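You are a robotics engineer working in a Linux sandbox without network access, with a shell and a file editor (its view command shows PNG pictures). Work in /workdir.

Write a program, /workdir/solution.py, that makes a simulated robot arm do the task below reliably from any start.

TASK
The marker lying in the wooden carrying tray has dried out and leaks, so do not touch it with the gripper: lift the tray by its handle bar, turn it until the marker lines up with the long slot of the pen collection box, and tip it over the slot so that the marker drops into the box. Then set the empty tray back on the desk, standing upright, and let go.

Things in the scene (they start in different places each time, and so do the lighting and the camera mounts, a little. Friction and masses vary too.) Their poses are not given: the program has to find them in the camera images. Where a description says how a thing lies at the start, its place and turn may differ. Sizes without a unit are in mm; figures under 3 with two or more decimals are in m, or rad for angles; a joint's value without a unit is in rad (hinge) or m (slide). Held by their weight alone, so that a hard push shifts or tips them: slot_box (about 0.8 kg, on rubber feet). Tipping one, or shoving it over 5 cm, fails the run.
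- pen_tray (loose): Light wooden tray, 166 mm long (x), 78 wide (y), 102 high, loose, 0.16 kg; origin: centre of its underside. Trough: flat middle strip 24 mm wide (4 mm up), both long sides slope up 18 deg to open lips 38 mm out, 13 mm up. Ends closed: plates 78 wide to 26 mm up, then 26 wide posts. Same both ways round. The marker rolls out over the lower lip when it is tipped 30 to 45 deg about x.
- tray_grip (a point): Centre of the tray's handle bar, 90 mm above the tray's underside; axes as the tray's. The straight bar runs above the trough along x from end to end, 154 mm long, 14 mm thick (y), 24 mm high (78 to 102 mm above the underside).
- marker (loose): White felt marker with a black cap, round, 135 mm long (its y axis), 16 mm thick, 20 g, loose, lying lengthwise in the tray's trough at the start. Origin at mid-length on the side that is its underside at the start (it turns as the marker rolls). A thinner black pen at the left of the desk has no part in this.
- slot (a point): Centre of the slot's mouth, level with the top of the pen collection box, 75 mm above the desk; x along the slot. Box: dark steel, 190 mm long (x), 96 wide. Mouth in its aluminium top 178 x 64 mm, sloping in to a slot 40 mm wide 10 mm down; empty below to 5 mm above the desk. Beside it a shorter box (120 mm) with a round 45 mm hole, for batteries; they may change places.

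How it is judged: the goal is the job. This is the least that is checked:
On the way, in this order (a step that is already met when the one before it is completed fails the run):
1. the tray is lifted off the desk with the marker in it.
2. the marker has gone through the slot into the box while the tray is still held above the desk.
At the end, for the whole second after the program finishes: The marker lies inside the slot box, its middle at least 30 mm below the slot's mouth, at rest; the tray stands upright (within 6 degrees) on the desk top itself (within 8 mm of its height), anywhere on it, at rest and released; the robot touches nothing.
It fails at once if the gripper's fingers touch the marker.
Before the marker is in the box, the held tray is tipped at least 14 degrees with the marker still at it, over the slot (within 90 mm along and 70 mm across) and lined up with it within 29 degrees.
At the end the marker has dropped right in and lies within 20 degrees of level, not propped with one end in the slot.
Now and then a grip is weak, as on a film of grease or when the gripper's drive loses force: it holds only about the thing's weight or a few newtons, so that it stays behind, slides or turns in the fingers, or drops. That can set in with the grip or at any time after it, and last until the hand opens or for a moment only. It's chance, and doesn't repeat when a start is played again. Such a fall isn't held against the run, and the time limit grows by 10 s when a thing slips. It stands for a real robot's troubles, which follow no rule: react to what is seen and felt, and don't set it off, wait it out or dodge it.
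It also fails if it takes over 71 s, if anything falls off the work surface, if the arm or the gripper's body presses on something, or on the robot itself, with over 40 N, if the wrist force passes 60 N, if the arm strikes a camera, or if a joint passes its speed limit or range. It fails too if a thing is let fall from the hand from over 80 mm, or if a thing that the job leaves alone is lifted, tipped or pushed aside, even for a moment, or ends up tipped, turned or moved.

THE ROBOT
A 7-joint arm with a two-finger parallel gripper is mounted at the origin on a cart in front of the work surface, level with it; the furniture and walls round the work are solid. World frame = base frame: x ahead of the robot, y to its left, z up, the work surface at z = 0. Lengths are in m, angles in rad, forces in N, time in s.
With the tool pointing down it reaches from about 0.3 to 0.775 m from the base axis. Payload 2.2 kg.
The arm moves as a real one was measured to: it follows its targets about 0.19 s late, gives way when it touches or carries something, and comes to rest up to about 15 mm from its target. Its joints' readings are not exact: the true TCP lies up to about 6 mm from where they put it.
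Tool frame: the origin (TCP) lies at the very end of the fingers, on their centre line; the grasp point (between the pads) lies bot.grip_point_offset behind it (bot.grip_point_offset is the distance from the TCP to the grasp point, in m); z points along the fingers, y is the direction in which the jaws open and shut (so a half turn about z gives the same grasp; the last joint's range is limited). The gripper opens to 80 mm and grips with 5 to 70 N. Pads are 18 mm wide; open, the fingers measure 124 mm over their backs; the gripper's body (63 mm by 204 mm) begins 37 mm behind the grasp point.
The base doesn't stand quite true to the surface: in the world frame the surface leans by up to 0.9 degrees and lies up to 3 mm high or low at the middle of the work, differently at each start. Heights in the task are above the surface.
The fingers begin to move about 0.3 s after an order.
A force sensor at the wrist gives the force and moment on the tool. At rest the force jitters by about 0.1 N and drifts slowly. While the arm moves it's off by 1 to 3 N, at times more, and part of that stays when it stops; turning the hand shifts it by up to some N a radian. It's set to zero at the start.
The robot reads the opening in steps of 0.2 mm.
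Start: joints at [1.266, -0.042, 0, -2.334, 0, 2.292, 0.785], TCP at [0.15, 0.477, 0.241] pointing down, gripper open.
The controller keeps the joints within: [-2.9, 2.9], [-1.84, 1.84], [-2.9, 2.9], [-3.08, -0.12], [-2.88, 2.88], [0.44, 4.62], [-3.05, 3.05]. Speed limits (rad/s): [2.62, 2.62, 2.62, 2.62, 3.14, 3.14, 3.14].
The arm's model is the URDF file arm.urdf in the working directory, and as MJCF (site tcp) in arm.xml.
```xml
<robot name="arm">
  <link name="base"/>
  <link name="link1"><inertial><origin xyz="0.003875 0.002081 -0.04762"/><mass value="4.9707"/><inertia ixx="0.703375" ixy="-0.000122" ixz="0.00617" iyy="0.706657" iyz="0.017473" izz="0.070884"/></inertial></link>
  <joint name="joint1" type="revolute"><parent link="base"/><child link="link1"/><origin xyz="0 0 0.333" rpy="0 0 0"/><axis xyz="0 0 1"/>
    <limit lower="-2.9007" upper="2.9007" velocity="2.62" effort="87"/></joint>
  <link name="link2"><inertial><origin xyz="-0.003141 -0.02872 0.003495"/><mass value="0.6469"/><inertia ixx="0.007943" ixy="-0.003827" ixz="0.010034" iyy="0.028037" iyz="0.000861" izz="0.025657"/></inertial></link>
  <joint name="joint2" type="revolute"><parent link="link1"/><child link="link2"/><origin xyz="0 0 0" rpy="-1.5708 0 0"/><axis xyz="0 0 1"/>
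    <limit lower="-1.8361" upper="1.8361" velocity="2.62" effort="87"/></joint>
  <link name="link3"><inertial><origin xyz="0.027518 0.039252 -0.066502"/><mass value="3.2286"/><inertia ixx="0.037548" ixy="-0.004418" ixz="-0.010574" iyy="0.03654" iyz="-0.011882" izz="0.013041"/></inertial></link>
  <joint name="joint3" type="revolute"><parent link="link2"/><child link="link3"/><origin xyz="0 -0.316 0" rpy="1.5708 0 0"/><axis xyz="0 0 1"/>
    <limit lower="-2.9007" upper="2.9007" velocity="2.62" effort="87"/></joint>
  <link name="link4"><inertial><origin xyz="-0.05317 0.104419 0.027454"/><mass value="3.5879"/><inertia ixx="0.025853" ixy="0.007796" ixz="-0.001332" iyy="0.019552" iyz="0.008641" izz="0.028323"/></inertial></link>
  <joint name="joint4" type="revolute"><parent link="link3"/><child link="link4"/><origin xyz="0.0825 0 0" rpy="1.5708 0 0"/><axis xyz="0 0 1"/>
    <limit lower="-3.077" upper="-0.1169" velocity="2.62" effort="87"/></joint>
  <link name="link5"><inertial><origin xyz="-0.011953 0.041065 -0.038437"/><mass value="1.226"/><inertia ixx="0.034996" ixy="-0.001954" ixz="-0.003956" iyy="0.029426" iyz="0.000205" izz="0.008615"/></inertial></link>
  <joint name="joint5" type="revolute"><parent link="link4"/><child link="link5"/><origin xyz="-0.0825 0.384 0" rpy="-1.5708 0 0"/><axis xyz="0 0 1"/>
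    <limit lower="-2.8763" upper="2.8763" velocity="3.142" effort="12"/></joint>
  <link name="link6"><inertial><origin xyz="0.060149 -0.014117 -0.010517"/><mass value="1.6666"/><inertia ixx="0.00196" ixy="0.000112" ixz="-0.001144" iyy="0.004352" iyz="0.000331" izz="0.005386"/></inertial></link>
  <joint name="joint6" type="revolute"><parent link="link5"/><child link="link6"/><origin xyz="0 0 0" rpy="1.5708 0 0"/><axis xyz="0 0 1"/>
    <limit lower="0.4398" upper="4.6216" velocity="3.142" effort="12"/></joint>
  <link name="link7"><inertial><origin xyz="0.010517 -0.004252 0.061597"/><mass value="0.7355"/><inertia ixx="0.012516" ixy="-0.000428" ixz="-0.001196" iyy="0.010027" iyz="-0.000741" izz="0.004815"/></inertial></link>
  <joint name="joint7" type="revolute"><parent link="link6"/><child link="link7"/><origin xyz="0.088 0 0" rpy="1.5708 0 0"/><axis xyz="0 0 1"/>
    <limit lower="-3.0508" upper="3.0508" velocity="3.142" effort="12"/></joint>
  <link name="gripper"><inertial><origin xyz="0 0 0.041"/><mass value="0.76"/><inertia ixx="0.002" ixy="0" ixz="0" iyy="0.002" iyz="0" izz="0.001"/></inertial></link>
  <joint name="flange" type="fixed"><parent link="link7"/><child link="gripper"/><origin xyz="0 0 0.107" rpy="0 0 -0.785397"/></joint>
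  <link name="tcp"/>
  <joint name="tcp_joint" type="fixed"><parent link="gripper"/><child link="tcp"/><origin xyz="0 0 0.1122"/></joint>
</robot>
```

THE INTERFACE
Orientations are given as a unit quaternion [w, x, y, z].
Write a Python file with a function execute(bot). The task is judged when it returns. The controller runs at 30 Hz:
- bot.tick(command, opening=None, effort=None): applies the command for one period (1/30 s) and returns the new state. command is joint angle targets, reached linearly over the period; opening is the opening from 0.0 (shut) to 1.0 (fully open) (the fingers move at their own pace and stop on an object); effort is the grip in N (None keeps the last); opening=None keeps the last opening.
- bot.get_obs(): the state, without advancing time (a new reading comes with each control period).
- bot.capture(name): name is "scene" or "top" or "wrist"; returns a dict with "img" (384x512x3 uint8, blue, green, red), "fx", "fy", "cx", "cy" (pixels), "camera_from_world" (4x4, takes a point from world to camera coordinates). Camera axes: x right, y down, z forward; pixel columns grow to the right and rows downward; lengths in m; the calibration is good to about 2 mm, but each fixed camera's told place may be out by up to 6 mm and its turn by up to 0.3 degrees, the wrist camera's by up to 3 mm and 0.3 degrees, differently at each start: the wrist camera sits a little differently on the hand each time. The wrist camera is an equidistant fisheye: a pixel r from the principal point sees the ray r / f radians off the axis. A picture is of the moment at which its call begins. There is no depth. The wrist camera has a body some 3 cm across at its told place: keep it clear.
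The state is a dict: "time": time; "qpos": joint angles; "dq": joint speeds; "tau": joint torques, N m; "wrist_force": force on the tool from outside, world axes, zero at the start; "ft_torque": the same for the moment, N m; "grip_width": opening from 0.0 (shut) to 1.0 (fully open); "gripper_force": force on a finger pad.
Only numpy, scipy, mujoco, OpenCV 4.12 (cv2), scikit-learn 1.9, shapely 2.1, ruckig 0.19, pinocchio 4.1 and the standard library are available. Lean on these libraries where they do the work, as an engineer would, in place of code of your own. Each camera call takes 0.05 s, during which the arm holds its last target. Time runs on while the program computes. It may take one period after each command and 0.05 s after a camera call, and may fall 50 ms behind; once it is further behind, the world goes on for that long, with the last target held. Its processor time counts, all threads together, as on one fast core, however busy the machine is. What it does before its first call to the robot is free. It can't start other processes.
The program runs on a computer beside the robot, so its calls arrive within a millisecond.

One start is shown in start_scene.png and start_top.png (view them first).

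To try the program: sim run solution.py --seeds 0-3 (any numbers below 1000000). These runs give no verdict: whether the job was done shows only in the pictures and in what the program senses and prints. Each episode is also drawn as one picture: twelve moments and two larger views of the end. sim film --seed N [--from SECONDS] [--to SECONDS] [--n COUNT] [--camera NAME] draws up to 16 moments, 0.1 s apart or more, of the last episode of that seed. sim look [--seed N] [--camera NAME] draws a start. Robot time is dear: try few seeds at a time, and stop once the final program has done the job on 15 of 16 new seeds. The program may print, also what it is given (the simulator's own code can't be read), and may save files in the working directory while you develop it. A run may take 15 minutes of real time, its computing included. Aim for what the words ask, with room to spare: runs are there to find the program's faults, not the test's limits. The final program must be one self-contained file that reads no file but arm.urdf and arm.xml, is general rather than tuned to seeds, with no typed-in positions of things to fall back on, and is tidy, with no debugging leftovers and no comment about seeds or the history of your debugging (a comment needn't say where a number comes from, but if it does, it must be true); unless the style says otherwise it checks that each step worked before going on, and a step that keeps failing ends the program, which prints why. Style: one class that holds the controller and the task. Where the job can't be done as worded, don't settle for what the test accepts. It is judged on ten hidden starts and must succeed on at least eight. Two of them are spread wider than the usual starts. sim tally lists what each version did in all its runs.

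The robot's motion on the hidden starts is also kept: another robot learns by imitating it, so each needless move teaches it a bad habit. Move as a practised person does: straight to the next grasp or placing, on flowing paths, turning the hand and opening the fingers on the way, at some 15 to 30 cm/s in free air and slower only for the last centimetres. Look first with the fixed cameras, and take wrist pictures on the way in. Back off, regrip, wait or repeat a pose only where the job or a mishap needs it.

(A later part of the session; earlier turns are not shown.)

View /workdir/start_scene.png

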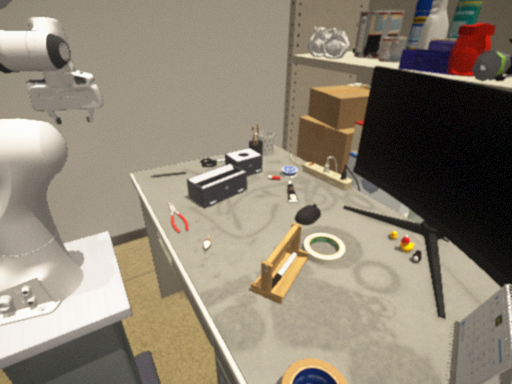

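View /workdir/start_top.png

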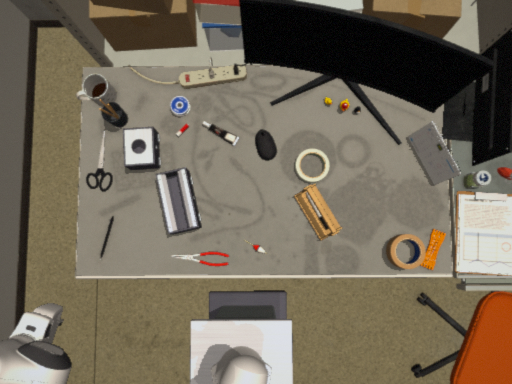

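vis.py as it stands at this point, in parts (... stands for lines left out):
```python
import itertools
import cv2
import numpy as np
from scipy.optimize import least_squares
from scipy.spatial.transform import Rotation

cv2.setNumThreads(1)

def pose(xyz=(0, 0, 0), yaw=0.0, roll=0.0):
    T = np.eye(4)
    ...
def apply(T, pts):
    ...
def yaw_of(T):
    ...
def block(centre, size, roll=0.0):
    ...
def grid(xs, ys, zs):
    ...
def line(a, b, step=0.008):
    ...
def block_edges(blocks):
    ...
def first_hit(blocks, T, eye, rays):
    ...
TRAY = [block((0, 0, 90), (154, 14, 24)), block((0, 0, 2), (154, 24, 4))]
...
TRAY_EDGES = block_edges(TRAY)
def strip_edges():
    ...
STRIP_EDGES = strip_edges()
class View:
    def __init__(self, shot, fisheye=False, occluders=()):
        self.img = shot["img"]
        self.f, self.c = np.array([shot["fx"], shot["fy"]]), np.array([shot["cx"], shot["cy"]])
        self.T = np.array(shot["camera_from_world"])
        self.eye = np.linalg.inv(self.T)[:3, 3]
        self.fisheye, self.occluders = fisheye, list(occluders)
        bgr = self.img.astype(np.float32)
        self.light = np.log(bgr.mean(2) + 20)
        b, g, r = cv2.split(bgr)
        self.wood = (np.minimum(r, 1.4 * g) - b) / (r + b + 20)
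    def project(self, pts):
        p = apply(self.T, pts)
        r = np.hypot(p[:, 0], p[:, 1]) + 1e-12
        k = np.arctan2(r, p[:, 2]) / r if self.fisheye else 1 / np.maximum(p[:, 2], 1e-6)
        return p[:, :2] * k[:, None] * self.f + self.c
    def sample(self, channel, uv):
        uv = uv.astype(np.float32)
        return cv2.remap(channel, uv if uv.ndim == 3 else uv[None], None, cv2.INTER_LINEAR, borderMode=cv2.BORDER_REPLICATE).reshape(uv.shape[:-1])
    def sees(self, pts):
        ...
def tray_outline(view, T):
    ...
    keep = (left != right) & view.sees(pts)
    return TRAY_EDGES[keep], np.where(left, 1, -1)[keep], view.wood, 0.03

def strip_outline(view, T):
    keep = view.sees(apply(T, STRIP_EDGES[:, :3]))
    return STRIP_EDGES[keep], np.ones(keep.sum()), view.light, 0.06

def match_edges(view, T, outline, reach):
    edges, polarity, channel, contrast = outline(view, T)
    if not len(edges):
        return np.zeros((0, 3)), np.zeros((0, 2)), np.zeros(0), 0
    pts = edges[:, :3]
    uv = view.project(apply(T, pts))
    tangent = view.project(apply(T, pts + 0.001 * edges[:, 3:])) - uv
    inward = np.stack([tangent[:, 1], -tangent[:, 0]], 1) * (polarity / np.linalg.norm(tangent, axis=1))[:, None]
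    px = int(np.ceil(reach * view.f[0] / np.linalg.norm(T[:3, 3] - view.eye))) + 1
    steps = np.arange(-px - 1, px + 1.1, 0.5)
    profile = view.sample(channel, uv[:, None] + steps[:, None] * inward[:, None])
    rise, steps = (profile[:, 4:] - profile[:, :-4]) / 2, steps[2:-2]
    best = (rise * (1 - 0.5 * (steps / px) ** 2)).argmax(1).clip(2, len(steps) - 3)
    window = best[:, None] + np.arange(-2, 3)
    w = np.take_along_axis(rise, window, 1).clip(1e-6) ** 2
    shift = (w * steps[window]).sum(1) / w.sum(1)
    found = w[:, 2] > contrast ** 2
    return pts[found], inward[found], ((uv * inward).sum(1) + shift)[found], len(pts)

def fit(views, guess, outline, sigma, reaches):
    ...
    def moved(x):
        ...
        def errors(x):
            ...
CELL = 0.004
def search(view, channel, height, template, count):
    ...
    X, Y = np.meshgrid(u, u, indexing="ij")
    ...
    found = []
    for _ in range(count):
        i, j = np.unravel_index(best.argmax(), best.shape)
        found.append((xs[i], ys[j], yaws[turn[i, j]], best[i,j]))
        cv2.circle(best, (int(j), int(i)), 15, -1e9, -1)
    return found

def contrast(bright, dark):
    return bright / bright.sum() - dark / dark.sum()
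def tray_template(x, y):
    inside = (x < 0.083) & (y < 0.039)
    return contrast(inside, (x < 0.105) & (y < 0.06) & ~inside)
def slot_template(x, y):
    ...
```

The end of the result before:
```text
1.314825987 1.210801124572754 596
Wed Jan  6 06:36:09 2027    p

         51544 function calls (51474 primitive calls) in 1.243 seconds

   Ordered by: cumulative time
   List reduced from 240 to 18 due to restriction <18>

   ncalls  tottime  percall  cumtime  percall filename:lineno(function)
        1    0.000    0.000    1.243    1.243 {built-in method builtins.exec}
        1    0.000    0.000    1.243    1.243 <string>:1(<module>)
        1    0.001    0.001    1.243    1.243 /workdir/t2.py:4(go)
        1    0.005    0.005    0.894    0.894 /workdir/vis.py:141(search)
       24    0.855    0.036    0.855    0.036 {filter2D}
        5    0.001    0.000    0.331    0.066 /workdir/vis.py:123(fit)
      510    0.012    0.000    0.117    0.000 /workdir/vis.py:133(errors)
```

```bash
cd /workdir; python3 - <<'E'
s=open('vis.py').read()
a=s.index('def fit('); b=s.index('def contrast')
s=s[:a]+'''def fit(view, guess, outline, sigma, reaches):
    def moved(x):
        step = np.eye(4)
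        step[:3, 3], step[:3, :3] = (x * sigma)[:3], cv2.Rodrigues((x * sigma)[3:])[0]
        return guess @ step
    x, model = np.zeros(6), outline(view, guess)
    for reach in reaches:
        pts, normals, offsets = match_edges(view, moved(x), model, reach)
        def errors(x):
            return (view.project(apply(moved(x), pts)) * normals).sum(1) - offsets
        e = errors(x)
        J = np.stack([errors(x + 0.01 * d) - e for d in np.eye(6)], 1) / 0.01
        dx = np.zeros(6)
        for scale in np.geomspace(max(1.0, view.pixels(reach / 2, guess)), 0.7, 6):
            W = J.T / (1 + ((e + J @ dx) / scale) ** 2)
            dx = -np.linalg.solve(W @ J + np.eye(6), W @ e + x)
        x = x + dx
    return moved(x), (np.abs(errors(x)) < 1.5).sum() / max(40, len(model[0]))

CELL = 0.004
PLAN = np.arange(0.0, 0.96, CELL), np.arange(-0.72, 0.72, CELL)
YAWS = np.radians(np.arange(-90, 90, 7.5))
def spectra(template):
    X, Y = np.meshgrid(*(fft.fftfreq(len(a)) * len(a) * CELL for a in PLAN), indexing="ij")
    turned = [template(np.abs(X * np.cos(a) + Y * np.sin(a)), np.abs(Y * np.cos(a) - X * np.sin(a))) for a in YAWS]
    return fft.rfft2(np.array(turned, np.float32))

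def search(view, channel, height, spectra, count):
    xs, ys = PLAN
    plan = view.sample(channel, view.project(grid(xs, ys, height)).reshape(len(xs), len(ys), 2))
    scores = fft.irfft2(spectra * fft.rfft2(plan))
    radius = np.hypot(xs[:, None], ys)
    best = np.where((radius > 0.27) & (radius < 0.85), scores.max(0), -np.inf)
    for _ in range(count):
        i, j = np.unravel_index(best.argmax(), best.shape)
        yield xs[i], ys[j], YAWS[scores[:, i, j].argmax()]
        cv2.circle(best, (int(j), int(i)), 12, -1e9, -1)

'''+s[b:]
s=s.replace('from scipy.optimize import least_squares','from scipy import fft')
s=s.replace('''def match_edges(view, T, outline, reach):
    edges, polarity, channel, contrast = outline(view, T)''','''def match_edges(view, T, model, reach):
    edges, polarity, channel, contrast = model''').replace('np.zeros(0), 0','np.zeros(0)').replace('[found], len(pts)','[found]')
s=s.replace('int(np.ceil(reach * view.f[0] / np.linalg.norm(T[:3, 3] - view.eye)))','int(np.ceil(view.pixels(reach, T)))')
s=s.replace('''    def sample(self''','''    def pixels(self, length, T):
        return length * self.f[0] / np.linalg.norm(T[:3, 3] - self.eye)
    def sample(self''')
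s=s.replace('''        bgr = self.img.astype(np.float32)
        self.light = np.log(bgr.mean(2) + 20)
        b, g, r = cv2.split(bgr)
''','''        b, g, r = cv2.split(self.img.astype(np.float32))
        self.light = np.log(b + g + r + 60)
''')
open('vis.py','w').write(s)
E
cat > ctl.py <<'E'
import mujoco
DT=1/30; LAG=0.19
FLIP=pose(roll=np.pi)
def wrap(a, period=2*np.pi): return (a+period/2)%period-period/2
def ease(u, ramp=0.35):
    u=min(max(u,0.0),1.0)
    if u>0.5: return 1-ease(1-u,ramp)
    if u<ramp: return (u-ramp/np.pi*np.sin(np.pi*u/ramp))/2/(1-ramp)
    return (u-ramp/2)/(1-ramp)
XY,Z,YAW,TILT=[0,1],[2],[3],[4]
class R:
    def __init__(s,bot):
        s.bot=bot; s.m=mujoco.MjModel.from_xml_path('arm.xml'); s.d=mujoco.MjData(s.m)
        s.sp=spectra(tray_template),spectra(slot_template)
        s.obs=bot.get_obs(); s.q=s.obs['qpos'].copy(); H=s.fk(s.q); s.pivot=np.zeros(3)
        s.p0=np.r_[H[:3,3],yaw_of(H),0]; s.mv=[]; s.bias=np.zeros(7); s.hist=[(-1,s.q.copy())]; s.open=1.0; s.eff=40
    def fk(s,q):
        s.d.qpos[:]=q; mujoco.mj_kinematics(s.m,s.d); T=np.eye(4);T[:3,:3]=s.d.site_xmat[0].reshape(3,3);T[:3,3]=s.d.site_xpos[0]; return T@FLIP
    def ik(s,H,q,n=2):
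        J=np.zeros((6,7))
        for _ in range(n):
            T=s.fk(q); mujoco.mj_comPos(s.m,s.d); mujoco.mj_jacSite(s.m,s.d,J[:3],J[3:],0)
            e=np.r_[H[:3,3]-T[:3,3],cv2.Rodrigues(H[:3,:3]@T[:3,:3].T)[0].ravel()]
            P=J.T@np.linalg.inv(J@J.T+1e-4*np.eye(6)); rest=np.zeros(7); rest[2]=-0.02*q[2]
            q=q+rest+P@(e-J@rest)
        return q
    def at(s,t): return s.p0+sum(d*ease((t-a)/T) for a,T,d in s.mv)
    def hand(s,p): return pose(p[:3],p[3],p[4])@pose(-s.pivot)
    def add(s,goal,axes,t0,T):
        d=np.zeros(5); d[axes]=(goal-s.at(1e9))[axes]; s.mv.append((t0,T,d)); return t0+T
    @property
    def t(s): return s.obs['time']
    def tick(s,lead=0):
        t=s.t+DT+lead; s.q=s.ik(s.hand(s.at(t)),s.q); s.hist.append((t,s.q))
        ts=np.array([h[0] for h in s.hist[-20:]]); qs=np.array([h[1] for h in s.hist[-20:]])
        ref=np.array([np.interp(s.t-LAG,ts,c) for c in qs.T])
        s.bias=np.clip(s.bias+1.0*DT*(ref-s.obs['qpos']),-.04,.04)
        s.obs=s.bot.tick(s.q+s.bias,s.open,s.eff)
        s.bot.note(H=s.hand(s.at(s.t-LAG)),M=s.fk(s.obs['qpos']),bias=s.bias,ref=s.q)
    def until(s,t):
        while s.t<t: s.tick()
    def snap(s):
        s.tick(0.025); c=s.bot.capture('wrist'); s.obs=s.bot.get_obs(); return c
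    def watch(s,t,dt=0.3):
        while s.t<t-0.1:
            s.snap(); s.until(min(t,s.t+dt-0.08))
        s.until(t)
    def run(s):
        top=View(s.bot.capture('top')); S=np.array([.02,.02,.001,.005,.005,.15])
        tray,q=max((fit(top,pose((x,y,0),a),tray_outline,S,(.012,.008,.004)) for x,y,a in search(top,top.wood,.02,s.sp[0],4)),key=lambda r:r[1])
        slot,q2=max((fit(top,pose((x,y,0.075),a),strip_outline,S,(.012,.008,.004)) for x,y,a in search(top,top.light,.072,s.sp[1],2)),key=lambda r:r[1])
        s.obs=s.bot.get_obs(); print(s.t,tray[:3,3],yaw_of(tray),q,slot[:3,3],yaw_of(slot),q2)
        s.bot.note(tray=tray,slot=slot)
        sy=wrap(yaw_of(slot),np.pi); ty=sy+wrap(yaw_of(tray)-sy,np.pi)
        g=np.r_[tray[:2,3],0.081,ty,0]; s.open=0.65
        T=np.linalg.norm(g[:2]-s.p0[:2])/0.2; e=s.add(g,XY+YAW,s.t,T); s.watch(e-0.9)
        e=s.add(g+[0,0,.04,0,0],Z,s.t,1.2); s.watch(e+0.3)
        v=View(s.snap(),True); tray,q=fit(v,tray,tray_outline,np.array([.02,.02,.005,.005,.005,.1]),(.016,.008,.004,.002)); print(tray[:3,3],yaw_of(tray),q)
        s.obs=s.bot.get_obs()
        g=np.r_[tray[:2,3],tray[2,3]+0.081,ty+wrap(yaw_of(tray)-ty,np.pi),0]; s.add(g,XY+YAW,s.t,0.4); s.watch(s.add(g,Z,s.t,0.8)+0.2)
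        s.open=0; s.until(s.t+1.0); s.snap()
        # side: +1 lowers the hand's +y lip
        side=-1; s.pivot=np.array([0,side*.039,-.081]); s.p0=np.r_[apply(pose(g[:3],g[3]),s.pivot),g[3:]]; s.mv=[]; home=s.p0.copy()
        pour=np.r_[apply(pose(slot[:3,3],sy),np.array([0,-side*.022,0.018])),sy,0]
        s.add(home+[0,0,.11,0,0],Z,s.t,0.9); e=s.add(pour,XY+YAW,s.t+0.55,np.linalg.norm(pour[:2]-home[:2])/0.2+0.3)
        s.add(pour,Z,e-0.5,0.8); s.watch(e+.3); pour[4]=-side*np.radians(52)
        s.watch(s.add(pour,TILT,s.t,2.5)+.6,0.2)
        pour[4]=0;pour[2]=0.11; s.add(pour,Z,s.t,0.6); s.add(pour,TILT,s.t,1.4); e=s.add(home,XY+YAW,s.t+.4,np.linalg.norm(pour[:2]-home[:2])/0.2+0.3)
        s.add(home+[0,0,.012,0,0],Z,e-.4,1.0); e=s.add(home-[0,0,.003,0,0],Z,e+.3,0.9); s.watch(e+.5)
        s.open=.65; s.until(s.t+.8); s.watch(s.add(home+[0,0,.07,0,0],Z,s.t,0.7)+.3)
E
cat > rec.py <<'E'

class Rec:
    def __init__(s,b): s.b=b; s.log=[]; s.shots=[]; s.notes=[]; s.grip_point_offset=b.grip_point_offset; s.last=None
    def get_obs(s): s.last=s.b.get_obs(); return s.last
    def tick(s,c,opening=None,effort=None):
        s.last=s.b.tick(c,opening,effort); s.log.append((np.array(c),opening,s.last)); return s.last
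    def capture(s,n):
        o=s.b.get_obs(); c=s.b.capture(n); s.shots.append((n,o,c)); return c
    def note(s,**k): s.notes.append((s.last['time'],k))
def record(bot,run):
    import pickle,hashlib
    np.set_printoptions(precision=4,suppress=True,linewidth=150)
    r=Rec(bot)
    try: run(r)
    finally:
        h=hashlib.md5(r.shots[0][2]['camera_from_world'].tobytes()).hexdigest()[:6]; print('log',h)
        pickle.dump((r.log,r.shots,r.notes),open(f'/workdir/data/r_{h}.pkl','wb'))
E
(cat vis.py ctl.py rec.py; echo 'def execute(bot): record(bot,lambda b:R(b).run())') > explore.py; time sim run explore.py --seeds 0-1; ls pics
```

```text
seed 0: ran (22.05 s)
  peaks (forces smoothed over 0.04 s; joint_speed as a share of its limit): {'wrist_N': 2.74, 'joint_speed': 0.71}
  printed:
    0.05 [ 0.4852 -0.1749 -0.    ] -0.45418431413197907 0.9906542056074766 [0.6333 0.308  0.075 ] -0.5041955851173964 0.9920634920634921
    [ 0.4799 -0.179   0.0023] -0.4631912339457552 0.84251968503937
    log 9c269c
seed 1: ran (20.32 s)
  peaks (forces smoothed over 0.04 s; joint_speed as a share of its limit): {'wrist_N': 2.98, 'joint_speed': 0.51}
  printed:
    0.05 [ 0.5465 -0.161  -0.0001] -0.8759006077548964 1.0 [0.5685 0.1672 0.075 ] 0.035639433193864346 0.9920634920634921
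    [ 0.5511 -0.1713 -0.0008] -0.8906236320922682 0.890625
    log 37ecb9
seed 0 drawn, picture: /workdir/pics/film_14_0.png
seed 1 drawn, picture: /workdir/pics/film_14_1.png
2 run
film_14_0.png
film_14_1.png

real	1m55.126s
user	0m0.079s
sys	0m0.009s
```

View /workdir/pics/film_14_0.png

```bash
cd /workdir; cat > a1.py <<'E'
import pickle,sys,numpy as np,cv2
np.set_printoptions(precision=1,suppress=True,linewidth=200)
log,shots,notes=pickle.load(open(f'data/r_{sys.argv[1]}.pkl','rb'))
N=[n for n in notes if 'H' in n[1]]
for (c,op,o),(t,k) in list(zip(log,N))[::6]:
    H,M=k['H'],k['M']
    print(f"{t:5.2f}",H[:3,3]*1e3,(M[:3,3]-H[:3,3])*1e3,np.degrees(cv2.Rodrigues(M[:3,:3]@H[:3,:3].T)[0].ravel()),'b',k['bias']*1e3,'F',o['wrist_force'],f"w{o['grip_width']*80:.1f} g{o['gripper_force']:.1f}")
W=[s for s in shots if s[0]=='wrist']; W=[W[int(i)] for i in np.linspace(6,len(W)-1,20)]
ims=[cv2.putText(s[2]['img'].copy(),f"{s[1]['time']:.2f}",(5,20),0,.7,(0,255,0),2) for s in W]
cv2.imwrite('z.png',np.vstack([np.hstack(ims[i:i+4]) for i in range(0,20,4)]))
E
python3 a1.py 9c269c
```

View /workdir/z.png

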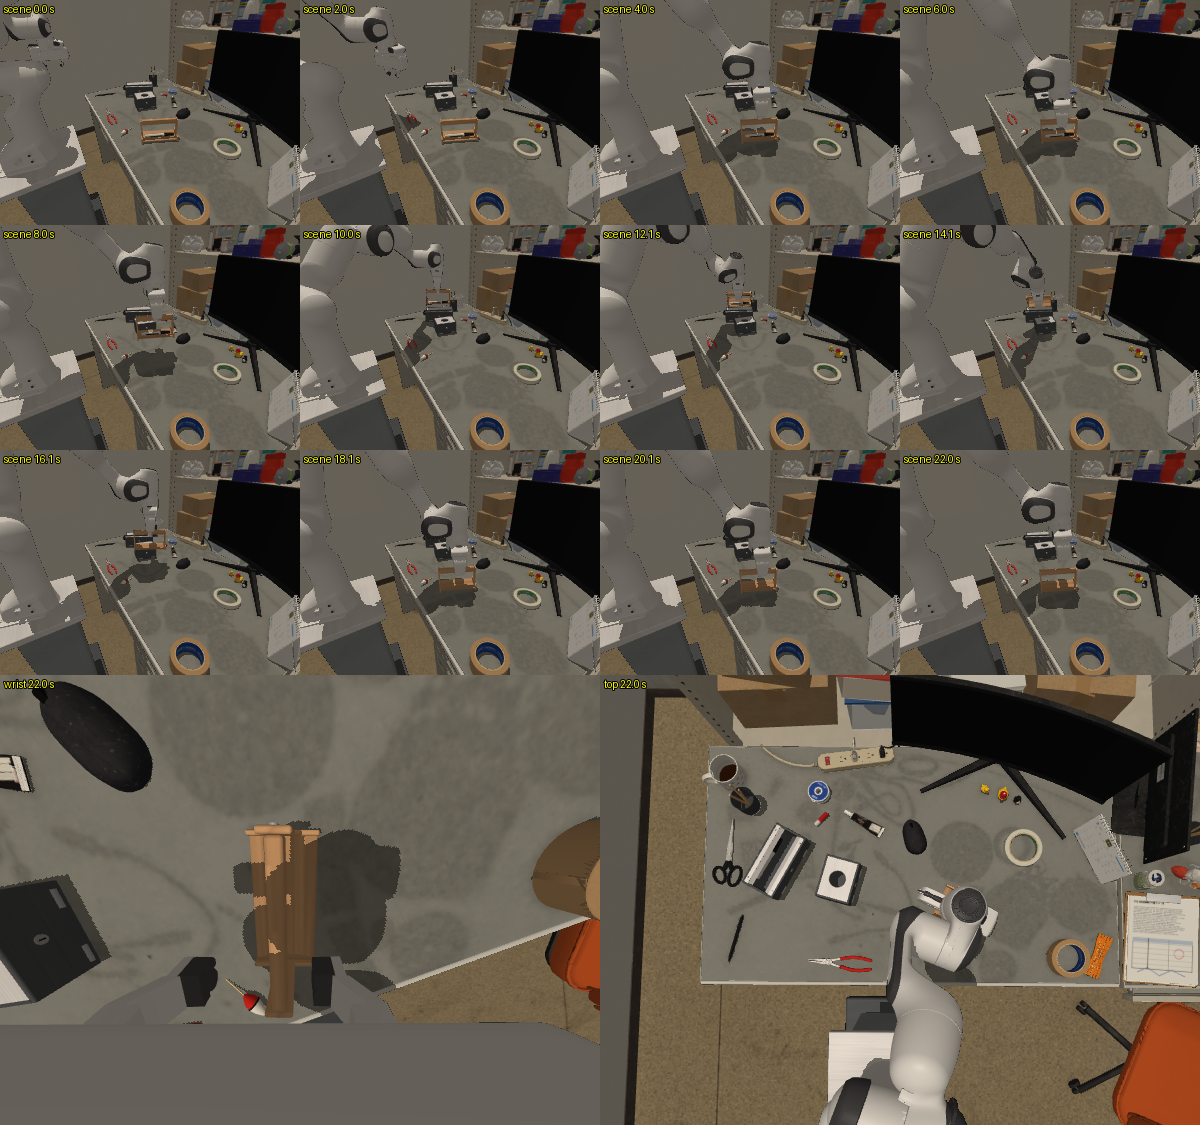

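```text
 0.08 [149.6 475.7 240. ] [ 0.  0. -0.] [-0.2  0.   0. ] b [-0.  -0.   0.  -0.1  0.   0.1  0. ] F [-0.1 -0.2  0.1] w80.1 g0.0
 0.33 [149.7 475.5 240. ] [-0.4 -1.  -1.2] [-0.3  0.1  0. ] b [-0.  -0.3  0.  -0.3  0.   0.8  0. ] F [-0.4 -0.1 -0. ] w80.1 g0.0
 0.58 [152.4 470.3 240. ] [-0.7  0.7 -3.8] [-0.6  0.2  0.4] b [-0.3 -1.4  0.1 -0.7 -0.   1.8  0.4] F [-1.3  0.7 -0.7] w61.0 g0.0
 0.83 [162.9 449.9 240. ] [ 1.5  3.1 -6.5] [-1.2  0.5  0.3] b [-1.2 -5.7  0.8 -3.6 -0.2  3.5  1.8] F [-1.  -0.4  0. ] w52.1 g0.0
 1.03 [178.8 419.1 240. ] [ 2.7  4.3 -5.4] [-1.3  0.9  0.2] b [ -1.9 -12.5   1.8  -9.   -1.2   7.    4. ] F [-0.   1.4  0.7] w51.9 g0.0
 1.28 [207.4 363.7 240. ] [ 4.7  3.2 -3.4] [-1.1  1.   0.2] b [ -2.  -19.8   3.3 -15.4  -3.2  11.4   7.2] F [-1.2  0.6  0.3] w51.9 g0.0
 1.53 [241.7 297.1 240. ] [ 5.1  0.9 -2.4] [-0.6  0.9  0.3] b [ -1.9 -26.3   5.  -21.   -4.9  15.1  10.8] F [-0.6  0.9 -0.6] w51.9 g0.0
 1.78 [277.  228.8 240. ] [ 3.2 -0.4 -2.2] [0.1 0.3 0.2] b [ -1.8 -30.7   6.5 -24.2  -6.2  16.2  14.3] F [-0.7 -0.6 -0.6] w51.9 g0.0
 1.98 [305.2 174.1 240. ] [ 0.4  1.  -1.7] [ 0.6 -0.2  0.3] b [ -1.9 -32.5   7.8 -24.3  -7.3  14.2  17. ] F [ 0.5 -0.8 -0. ] w51.9 g0.0
 2.23 [340.4 105.7 240. ] [-5.1  1.5 -1.7] [ 0.8 -0.4  0.1] b [ -2.2 -30.9   8.4 -21.8  -8.2  10.8  18.2] F [0.4 0.3 0.1] w51.9 g0.0
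 2.48 [375.7  37.3 240. ] [-12.1   3.5   2.8] [ 1.2 -0.8 -0.3] b [ -2.2 -23.    8.4 -15.   -8.7   8.8  17.1] F [-0.2 -0.8 -0.4] w51.9 g0.0
 2.73 [410.9 -30.8 240. ] [-12.6   3.3   6.1] [ 0.3 -1.  -0.3] b [ -2.1 -10.1   8.   -6.2  -7.2   8.9  13.4] F [ 2.2 -1.  -1.3] w51.9 g0.0
 2.98 [442.9 -93.  240. ] [-11.2   4.1   4.8] [-0.1 -0.6 -0.2] b [-2.4  2.5  7.9  2.4 -1.4  9.4  7.3] F [ 1.1 -3.1  0.7] w51.9 g0.0
 3.18 [ 462.9 -131.7  237.3] [-8.8  4.6  2.1] [-0.2 -0.3 -0.1] b [-2.9 11.9  7.6  9.9  4.5  8.9  1.5] F [ 0.7 -1.8  0.1] w51.9 g0.0
 3.43 [ 478.4 -161.8  209.5] [-6.3  2.3  2. ] [-0.3 -0.  -0.1] b [-5.7 17.9  9.9 15.5  8.9  7.8 -2.5] F [ 0.5 -1.5  1.2] w51.9 g0.0
 3.68 [ 484.5 -173.5  171.4] [-3.8  2.7 -2.2] [-0.4  0.5 -0.1] b [-9.1 20.9 12.6 19.1 12.3  7.3 -5.9] F [ 0.9 -1.5  0.1] w51.9 g0.0
 3.93 [ 485.2 -174.9  134.7] [-2.2  2.5 -3.4] [-0.3  0.7 -0.2] b [-12.2  20.8  14.7  20.6  14.9   7.3  -9.5] F [-0.  -0.6 -1.5] w51.9 g0.0
 4.13 [ 485.2 -174.9  121.5] [-1.5  1.5 -5.2] [-0.3  0.9 -0.2] b [-15.   19.2  16.5  20.8  17.4   8.1 -13.1] F [ 0.8 -2.2 -0.6] w51.9 g0.0
 4.38 [ 485.2 -174.9  121. ] [ 1.1  0.4 -4.6] [-0.1  0.6 -0.3] b [-17.   16.2  17.8  19.4  18.2   8.8 -15.6] F [ 0.1 -1.2 -0.3] w51.9 g0.0
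 4.68 [ 485.  -175.   120.8] [ 2.3  0.1 -4.4] [ 0.3  0.3 -0.5] b [-18.5  12.8  18.8  17.   16.3   9.6 -16.1] F [ 0.2 -1.4  0.2] w51.9 g0.0
 4.93 [ 480.4 -178.6  108.7] [5.1 0.  2.3] [ 0.3  0.  -0.4] b [-19.5  10.1  19.3  13.8  13.7  11.3 -16.1] F [ 1.  -0.5  0.3] w51.9 g0.0
 5.18 [ 479.9 -179.    90.6] [ 2.7 -0.6  2.1] [ 0.1  0.1 -0.2] b [-20.2   9.5  19.9  10.6  12.3  14.3 -16.3] F [ 0.3 -2.2 -0.5] w51.9 g0.0
 5.38 [ 479.9 -179.    83.4] [ 1.7  0.1 -1.1] [ 0.1  0.3 -0.2] b [-20.7   8.8  20.4   8.6  11.9  16.5 -16.9] F [ 0.6 -0.8 -0.3] w51.9 g0.0
 5.58 [ 479.9 -179.    83.3] [ 2.1  0.4 -2.1] [ 0.3  0.1 -0.2] b [-21.2   7.   20.5   6.7  10.7  17.6 -16.9] F [ 0.6 -1.3  0. ] w51.9 g0.0
 5.78 [ 479.9 -179.    83.3] [ 2.4  0.4 -2.2] [ 0.4 -0.  -0.3] b [-21.8   5.   20.7   4.7   7.6  18.3 -15.7] F [ 0.7 -1.4 -0. ] w50.9 g0.0
 5.98 [ 479.9 -179.    83.3] [ 2.4  0.2 -2.4] [ 0.5 -0.1 -0.1] b [-22.3   2.9  20.9   2.7   3.4  18.7 -13.3] F [ 0.6 -1.2  0.1] w33.0 g0.0
 6.18 [ 479.9 -179.    83.3] [ 2.3 -0.3 -2.5] [ 0.4 -0.1  0.2] b [-22.7   0.7  21.1   0.7  -0.7  19.   -9.9] F [0.7 0.3 1.4] w13.8 g40.1
 6.38 [ 479.9 -179.    83.3] [ 2.3 -0.5 -2.6] [ 0.4 -0.1  0.5] b [-22.9  -1.6  21.2  -1.3  -4.6  19.1  -5.5] F [ 0.4 -0.7  1.5] w13.8 g40.0
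 6.68 [ 479.9 -179.    83.3] [ 2.4 -0.6 -2.6] [ 0.3 -0.1  0.6] b [-23.1  -4.   21.4  -3.3  -8.   19.2  -0.6] F [ 0.8 -0.8  0.9] w13.8 g40.0
 6.88 [ 479.9 -179.    88.9] [ 3.4 -1.6 -5.4] [ 0.  -0.3  0.6] b [-23.2  -6.7  21.5  -5.4 -10.7  18.8   3.8] F [ 0.7 -0.9 -1.9] w13.8 g40.0
 7.13 [ 479.9 -179.   130.8] [  7.   -3.  -13.2] [-0.3 -0.9  0.6] b [-23.2 -14.2  21.5  -8.2 -12.6  11.4   7.4] F [ 0.1 -0.9 -1.1] w13.8 g40.0
 7.38 [ 480.  -178.7  177.2] [ 4.5 -1.8 -5.6] [-0.3 -1.1  0.4] b [-23.1 -20.5  21.4  -9.7 -14.1   3.3  10.4] F [ 0.6 -1.2 -0.4] w13.8 g40.0
 7.63 [ 482.6 -171.1  193.3] [ 1.3 -0.7  2.8] [-0.2 -1.2  0.2] b [-22.9 -21.3  21.3  -8.3 -15.3  -3.1  12.8] F [ 0.2 -1.1 -0.9] w13.8 g40.0
 7.83 [ 489.2 -151.5  193.3] [-0.8 -1.8  2. ] [-0.1 -0.9  0.1] b [-21.2 -19.2  20.2  -6.2 -15.9  -7.   14.4] F [ 0.5 -1.3 -1.4] w13.8 g40.0
 8.08 [ 504.4 -106.6  193.3] [-4.2 -0.7  1.7] [-0.1 -0.8  0.1] b [-16.9 -16.5  16.7  -2.9 -16.2 -10.3  15.9] F [ 0.5 -1.  -1.2] w13.8 g40.0
 8.33 [525.2 -45.  193.3] [-7.3  2.1  2.5] [-0.  -0.8  0.3] b [-13.3 -11.6  13.2   3.2 -16.4 -14.2  16.8] F [ 0.7 -3.  -0.7] w13.8 g40.0
 8.58 [547.5  20.9 193.3] [-7.6  1.6  3.5] [-0.  -0.7  0.2] b [-10.9  -5.5  10.2  10.5 -16.5 -18.   17.2] F [ 1.2 -0.1 -2.3] w13.8 g40.0
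 8.78 [565.4  73.6 193.3] [-7.7 -0.7  3.3] [ 0.  -0.6  0.2] b [ -9.1   0.6   8.   17.6 -16.5 -21.3  17.5] F [ 2.4 -1.1 -1.5] w13.8 g40.0
 9.03 [587.7 139.5 193.3] [-7.3 -2.3  3. ] [ 0.1 -0.4  0.1] b [ -7.5   6.2   6.4  24.5 -16.6 -24.3  17.9] F [ 0.6 -2.3  0.6] w13.8 g40.0
 9.28 [610.  205.4 193.3] [-7.1 -3.4  2.7] [ 0.  -0.3  0. ] b [ -6.1  11.7   5.4  31.6 -16.7 -27.   18.2] F [ 0.9 -1.7 -1.7] w13.8 g40.0
 9.53 [631.7 269.7 193.3] [-7.5 -3.9  2.2] [ 0.1  0.  -0.1] b [ -4.6  17.4   4.5  39.5 -16.9 -29.8  18.5] F [ 1.6 -0.1 -1.6] w13.8 g40.0
 9.73 [646.2 312.6 193.3] [-8.3 -4.3  0.1] [ 0.1  0.4 -0.1] b [ -2.2  23.3   2.5  40.  -16.9 -32.6  18.3] F [ 0.8 -0.7 -1.5] w13.8 g40.0
 9.98 [657.9 347.1 193.2] [-8.  -5.9 -7. ] [-0.2  0.9 -0.1] b [  0.8  28.   -0.3  40.  -16.3 -35.1  17.7] F [-0.2 -0.1 -2. ] w13.8 g40.0
10.23 [662.3 360.1 187.1] [ -5.8  -6.6 -12.5] [-0.8  1.1 -0.1] b [  3.4  30.   -2.5  40.  -15.  -36.9  17.1] F [-0.  -0.4 -1.4] w13.8 g40.0
10.48 [662.7 361.4 177.9] [ -4.5  -7.1 -14.5] [-1.3  1.3 -0.1] b [  5.4  29.   -4.3  40.  -12.3 -36.8  16.2] F [ 1.  -1.1 -1.7] w13.8 g40.0
10.73 [662.7 361.4 174. ] [ -3.5  -6.8 -11.3] [-1.6  1.1  0. ] b [  7.2  26.6  -6.1  40.   -8.  -34.   14.6] F [ 0.7 -1.3 -1.5] w13.8 g40.0
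10.98 [662.4 360.8 174.4] [ -3.1  -5.3 -11.3] [-1.8  1.3 -0.2] b [  8.7  23.8  -8.   39.5  -2.7 -30.   12.3] F [ 0.5 -1.4 -1.9] w13.8 g40.0
11.23 [660.3 357.  176.3] [  5.1   3.7 -12.6] [-1.6  0.8 -0.7] b [  8.6  15.9  -8.9  30.3   2.2 -22.4   7.9] F [ 0.4 -0.1 -1.6] w13.8 g40.0
11.53 [654.6 346.7 180.2] [ 13.9   5.8 -12. ] [-1.2  0.5 -0.7] b [  4.7   1.9  -5.9  11.6   5.4 -13.9   2.6] F [ 0.8 -1.  -1.4] w13.8 g40.0
11.78 [648.7 335.9 182.4] [12.7  2.8 -9.1] [-0.6  0.9 -0.5] b [ -0.3 -11.4  -0.3  -7.    7.2  -5.5  -1.4] F [ 1.2 -1.9 -1.1] w13.8 g40.0
12.03 [642.6 325.  182.9] [ 6.5  2.  -7.9] [-0.3  1.1 -0.2] b [ -4.4 -20.4   4.7 -19.6   8.2   1.5  -4.1] F [ 0.4 -2.  -2.2] w13.8 g40.0
12.28 [636.6 314.  181.7] [ 0.7  1.4 -7.5] [-0.2  1.1  0.1] b [ -8.2 -25.3   9.  -25.8   8.8   6.2  -6. ] F [ 0.8 -0.9 -1.7] w13.8 g40.0
12.53 [630.8 303.6 178.8] [-7.1 -2.3 -3.5] [-1.2  0.9  0.4] b [-12.7 -24.9  14.3 -25.5   9.2   9.5  -8. ] F [ 0.3  0.2 -0.8] w13.8 g40.0
12.83 [626.1 295.  175. ] [-9.9 -5.1 -1.6] [-1.9  0.6  0.7] b [-17.3 -16.6  21.3 -19.4  10.5  13.5 -12.5] F [ 0.2 -1.3 -0.7] w13.8 g40.0
13.08 [624.7 292.6 173.7] [-9.8 -6.7 -3. ] [-1.5  0.5  0.8] b [-19.1  -7.4  26.5 -12.2  12.8  17.3 -17.2] F [ 1.  -1.3 -1. ] w13.8 g40.0
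13.33 [624.7 292.4 173.6] [-8.8 -5.8 -1.7] [-1.   0.2  0.3] b [-16.8  -1.6  27.1  -4.7  15.4  18.5 -19.9] F [ 0.3 -1.4 -1.2] w13.8 g40.0
13.58 [624.7 292.4 173.6] [-6.7 -3.3 -4.2] [-0.8  0.2 -0.3] b [-10.3  -1.4  20.8   1.6  18.1  13.9 -20.2] F [ 0.6 -1.3 -1.1] w13.8 g40.0
13.83 [624.7 292.4 173.6] [-4.3 -1.3 -8.6] [-0.5  0.4 -0.3] b [ -4.   -5.9  12.7   5.2  20.9   6.  -19.1] F [ 0.1 -1.4 -1.5] w13.8 g40.0
14.08 [626.4 295.5 181.3] [  0.8  -3.4 -12.8] [-0.5  0.   0.5] b [  1.1 -12.    6.2   6.4  24.7  -0.7 -17.4] F [ 0.5 -1.8 -0.8] w13.8 g40.0
14.28 [632.7 307.  194.5] [  2.1  -1.3 -12.7] [-0.5 -1.9  3.7] b [  7.5 -20.1   0.4   4.7  28.   -3.3  -8.8] F [ 1.3 -2.  -1.6] w13.8 g40.0
14.53 [641.9 322.  199.9] [-6.4 11.5  5.7] [ 1.5 -1.2  3. ] b [ 14.2 -23.1  -8.2   4.   23.4  -4.4  13.9] F [ 1.6  0.7 -0.6] w13.8 g40.0
14.78 [645.6 320.5 197.4] [-13.5   6.1  16.3] [ 2.2 -0.   0.2] b [ 16.1 -16.4 -13.8  10.2  16.   -6.1  22.5] F [ 0.9 -0.2  0.6] w13.8 g40.0
15.03 [638.4 290.7 192. ] [-5.   2.9 10.6] [ 2.2 -0.9 -0.7] b [ 16.1  -4.8 -15.7  22.1   8.9 -10.6  25.2] F [ 0.1 -0.9 -1.7] w13.8 g40.0
15.23 [623.3 244.8 191. ] [10.2  7.7  0.7] [ 0.5 -0.6 -1.9] b [ 14.   -2.3 -13.7  24.1   3.2 -15.4  24.1] F [ 1.7  0.3 -2.4] w13.8 g40.0
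15.48 [601.1 179.1 191. ] [17.4  2.4 -2.1] [-0.5  0.7 -2.3] b [ 10.1 -12.6  -8.9   9.1  -0.2  -9.3  18.2] F [ 0.5 -1.2 -0.4] w13.8 g40.0
15.73 [578.8 113.2 191. ] [13.3 -2.4  0.9] [-0.3  0.8 -2. ] b [  7.8 -23.   -4.5  -6.9  -2.7  -0.4  13.2] F [ 2.2 -1.1 -0.7] w13.8 g40.0
15.98 [556.5  47.3 191. ] [ 6.7 -1.9  0.5] [-0.1  0.8 -1.4] b [  6.  -29.6  -1.  -17.8  -4.5   7.    9.3] F [ 0.7 -0.9 -1.2] w13.8 g40.0
16.18 [538.6  -5.4 191. ] [ 3.1 -1.1 -0.2] [ 0.   0.7 -1.2] b [  4.2 -33.3   1.7 -23.7  -5.9  12.    6.3] F [ 0.5 -1.7 -0.7] w13.8 g40.0
16.43 [516.5 -70.8 191. ] [ 0.2 -0.2 -0.4] [ 0.2  0.5 -0.9] b [  2.7 -35.2   3.7 -26.4  -7.1  15.1   3.9] F [-0.7 -3.1 -1. ] w13.8 g40.0
16.68 [ 497.5 -127.   191. ] [-1.7  1.2  0.1] [ 0.3  0.3 -0.7] b [  1.5 -35.4   4.9 -27.1  -8.   17.    1.9] F [-0.8 -1.4 -1.1] w13.8 g40.0
16.93 [ 485.3 -163.   191. ] [-2.1  3.2  0.4] [ 0.3  0.1 -0.5] b [  0.4 -34.4   5.6 -26.1  -8.9  18.    0.1] F [ 1.1 -2.2 -1.6] w13.8 g40.0
17.13 [ 481.  -175.9  188.5] [-2.7  3.3  1.3] [ 0.2 -0.1 -0.3] b [ -2.2 -32.8   7.5 -24.3  -9.7  18.2  -1.5] F [ 0.6 -1.5 -0.1] w13.8 g40.0
17.38 [ 479.9 -179.   159.4] [-5.6  4.6  9.9] [-0.3 -0.4  0.2] b [ -5.9 -27.1  10.4 -20.2  -8.7  18.4  -3.3] F [ 0.5 -1.7 -1.4] w13.8 g40.0
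17.63 [ 479.9 -179.   122.6] [-5.8  4.7  7.1] [-0.7 -0.   0.5] b [ -9.5 -19.1  12.8 -14.5  -4.   18.9  -6.9] F [ 0.9  0.1 -2.2] w13.8 g40.0
17.88 [ 479.9 -179.    95.4] [-7.4  4.2  2.3] [-0.6  0.3  0.5] b [-12.6 -12.9  14.8  -8.9   1.9  18.7 -11. ] F [ 0.8 -0.6 -2.2] w13.8 g40.0
18.08 [ 479.9 -179.    89.4] [-6.6  3.2  0.8] [-0.5  0.3  0.4] b [-14.8  -9.2  16.3  -3.3   6.8  17.1 -14.5] F [ 0.9 -0.8 -1.5] w13.8 g40.0
18.33 [ 479.9 -179.    83. ] [-4.5  2.3  4.1] [-0.4  0.   0.3] b [-16.4  -5.3  17.4   1.1  10.7  16.2 -17.1] F [ 0.9 -1.6 -1.1] w13.8 g40.0
18.58 [ 479.9 -179.    80.3] [-3.5  1.8  2.9] [-0.3  0.   0.2] b [-17.6  -1.5  18.3   4.8  13.7  16.1 -19. ] F [ 0.6 -1.1 -1. ] w13.8 g40.0
18.83 [ 479.9 -179.    80.3] [-2.3  1.5  2.1] [-0.1 -0.   0.2] b [-18.5   1.2  18.9   7.4  15.5  15.8 -20.2] F [ 0.3 -0.7 -1.2] w13.8 g40.0
19.03 [ 479.9 -179.    80.3] [-1.7  1.3  1.9] [-0.  -0.1  0.1] b [-19.3   3.2  19.4   9.4  16.1  15.6 -20.5] F [ 0.6 -1.4 -1.4] w13.8 g40.0
19.23 [ 479.9 -179.    80.3] [-1.2  1.2  1.6] [ 0.1 -0.1  0.1] b [-19.9   4.9  19.8  11.   15.9  15.5 -20.2] F [ 0.5 -0.8 -1.1] w13.8 g40.0
19.43 [ 479.9 -179.    80.3] [0.1 0.8 2.3] [ 0.1 -0.3  0. ] b [-20.5   6.4  20.1  12.1  14.6  15.3 -19.2] F [ 0.5 -1.  -0. ] w29.4 g0.0
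19.63 [ 479.9 -179.    80.3] [0.5 0.8 2.6] [ 0.2 -0.4 -0. ] b [-21.    7.8  20.3  12.8  12.4  15.2 -17.5] F [ 0.8 -0.7  0.1] w48.9 g0.0
19.88 [ 479.9 -179.    80.3] [0.5 0.9 2.3] [ 0.4 -0.4 -0.1] b [-21.4   9.1  20.5  13.5   9.3  15.1 -15.1] F [ 0.5 -0.9  0. ] w51.9 g0.0
20.08 [ 479.9 -179.    87.6] [ 3.7 -0.4 -2.1] [ 0.2 -0.8  0. ] b [-21.9   9.8  20.7  13.7   5.3  14.5 -12.1] F [ 0.4 -0.9 -1.6] w51.9 g0.0
20.33 [ 479.9 -179.   126.4] [  9.5  -2.9 -11.7] [ 0.  -1.3  0.6] b [-22.2   2.8  20.8  11.    0.6   6.5  -7.2] F [ 1.  -1.5 -0.8] w51.9 g0.0
20.58 [ 479.9 -179.   153.2] [ 9.4 -3.2 -1.8] [ 0.  -1.5  0.6] b [-22.4  -4.3  20.9   7.6  -3.8  -1.6  -1.4] F [ 1.  -1.1  1.2] w51.9 g0.0
```

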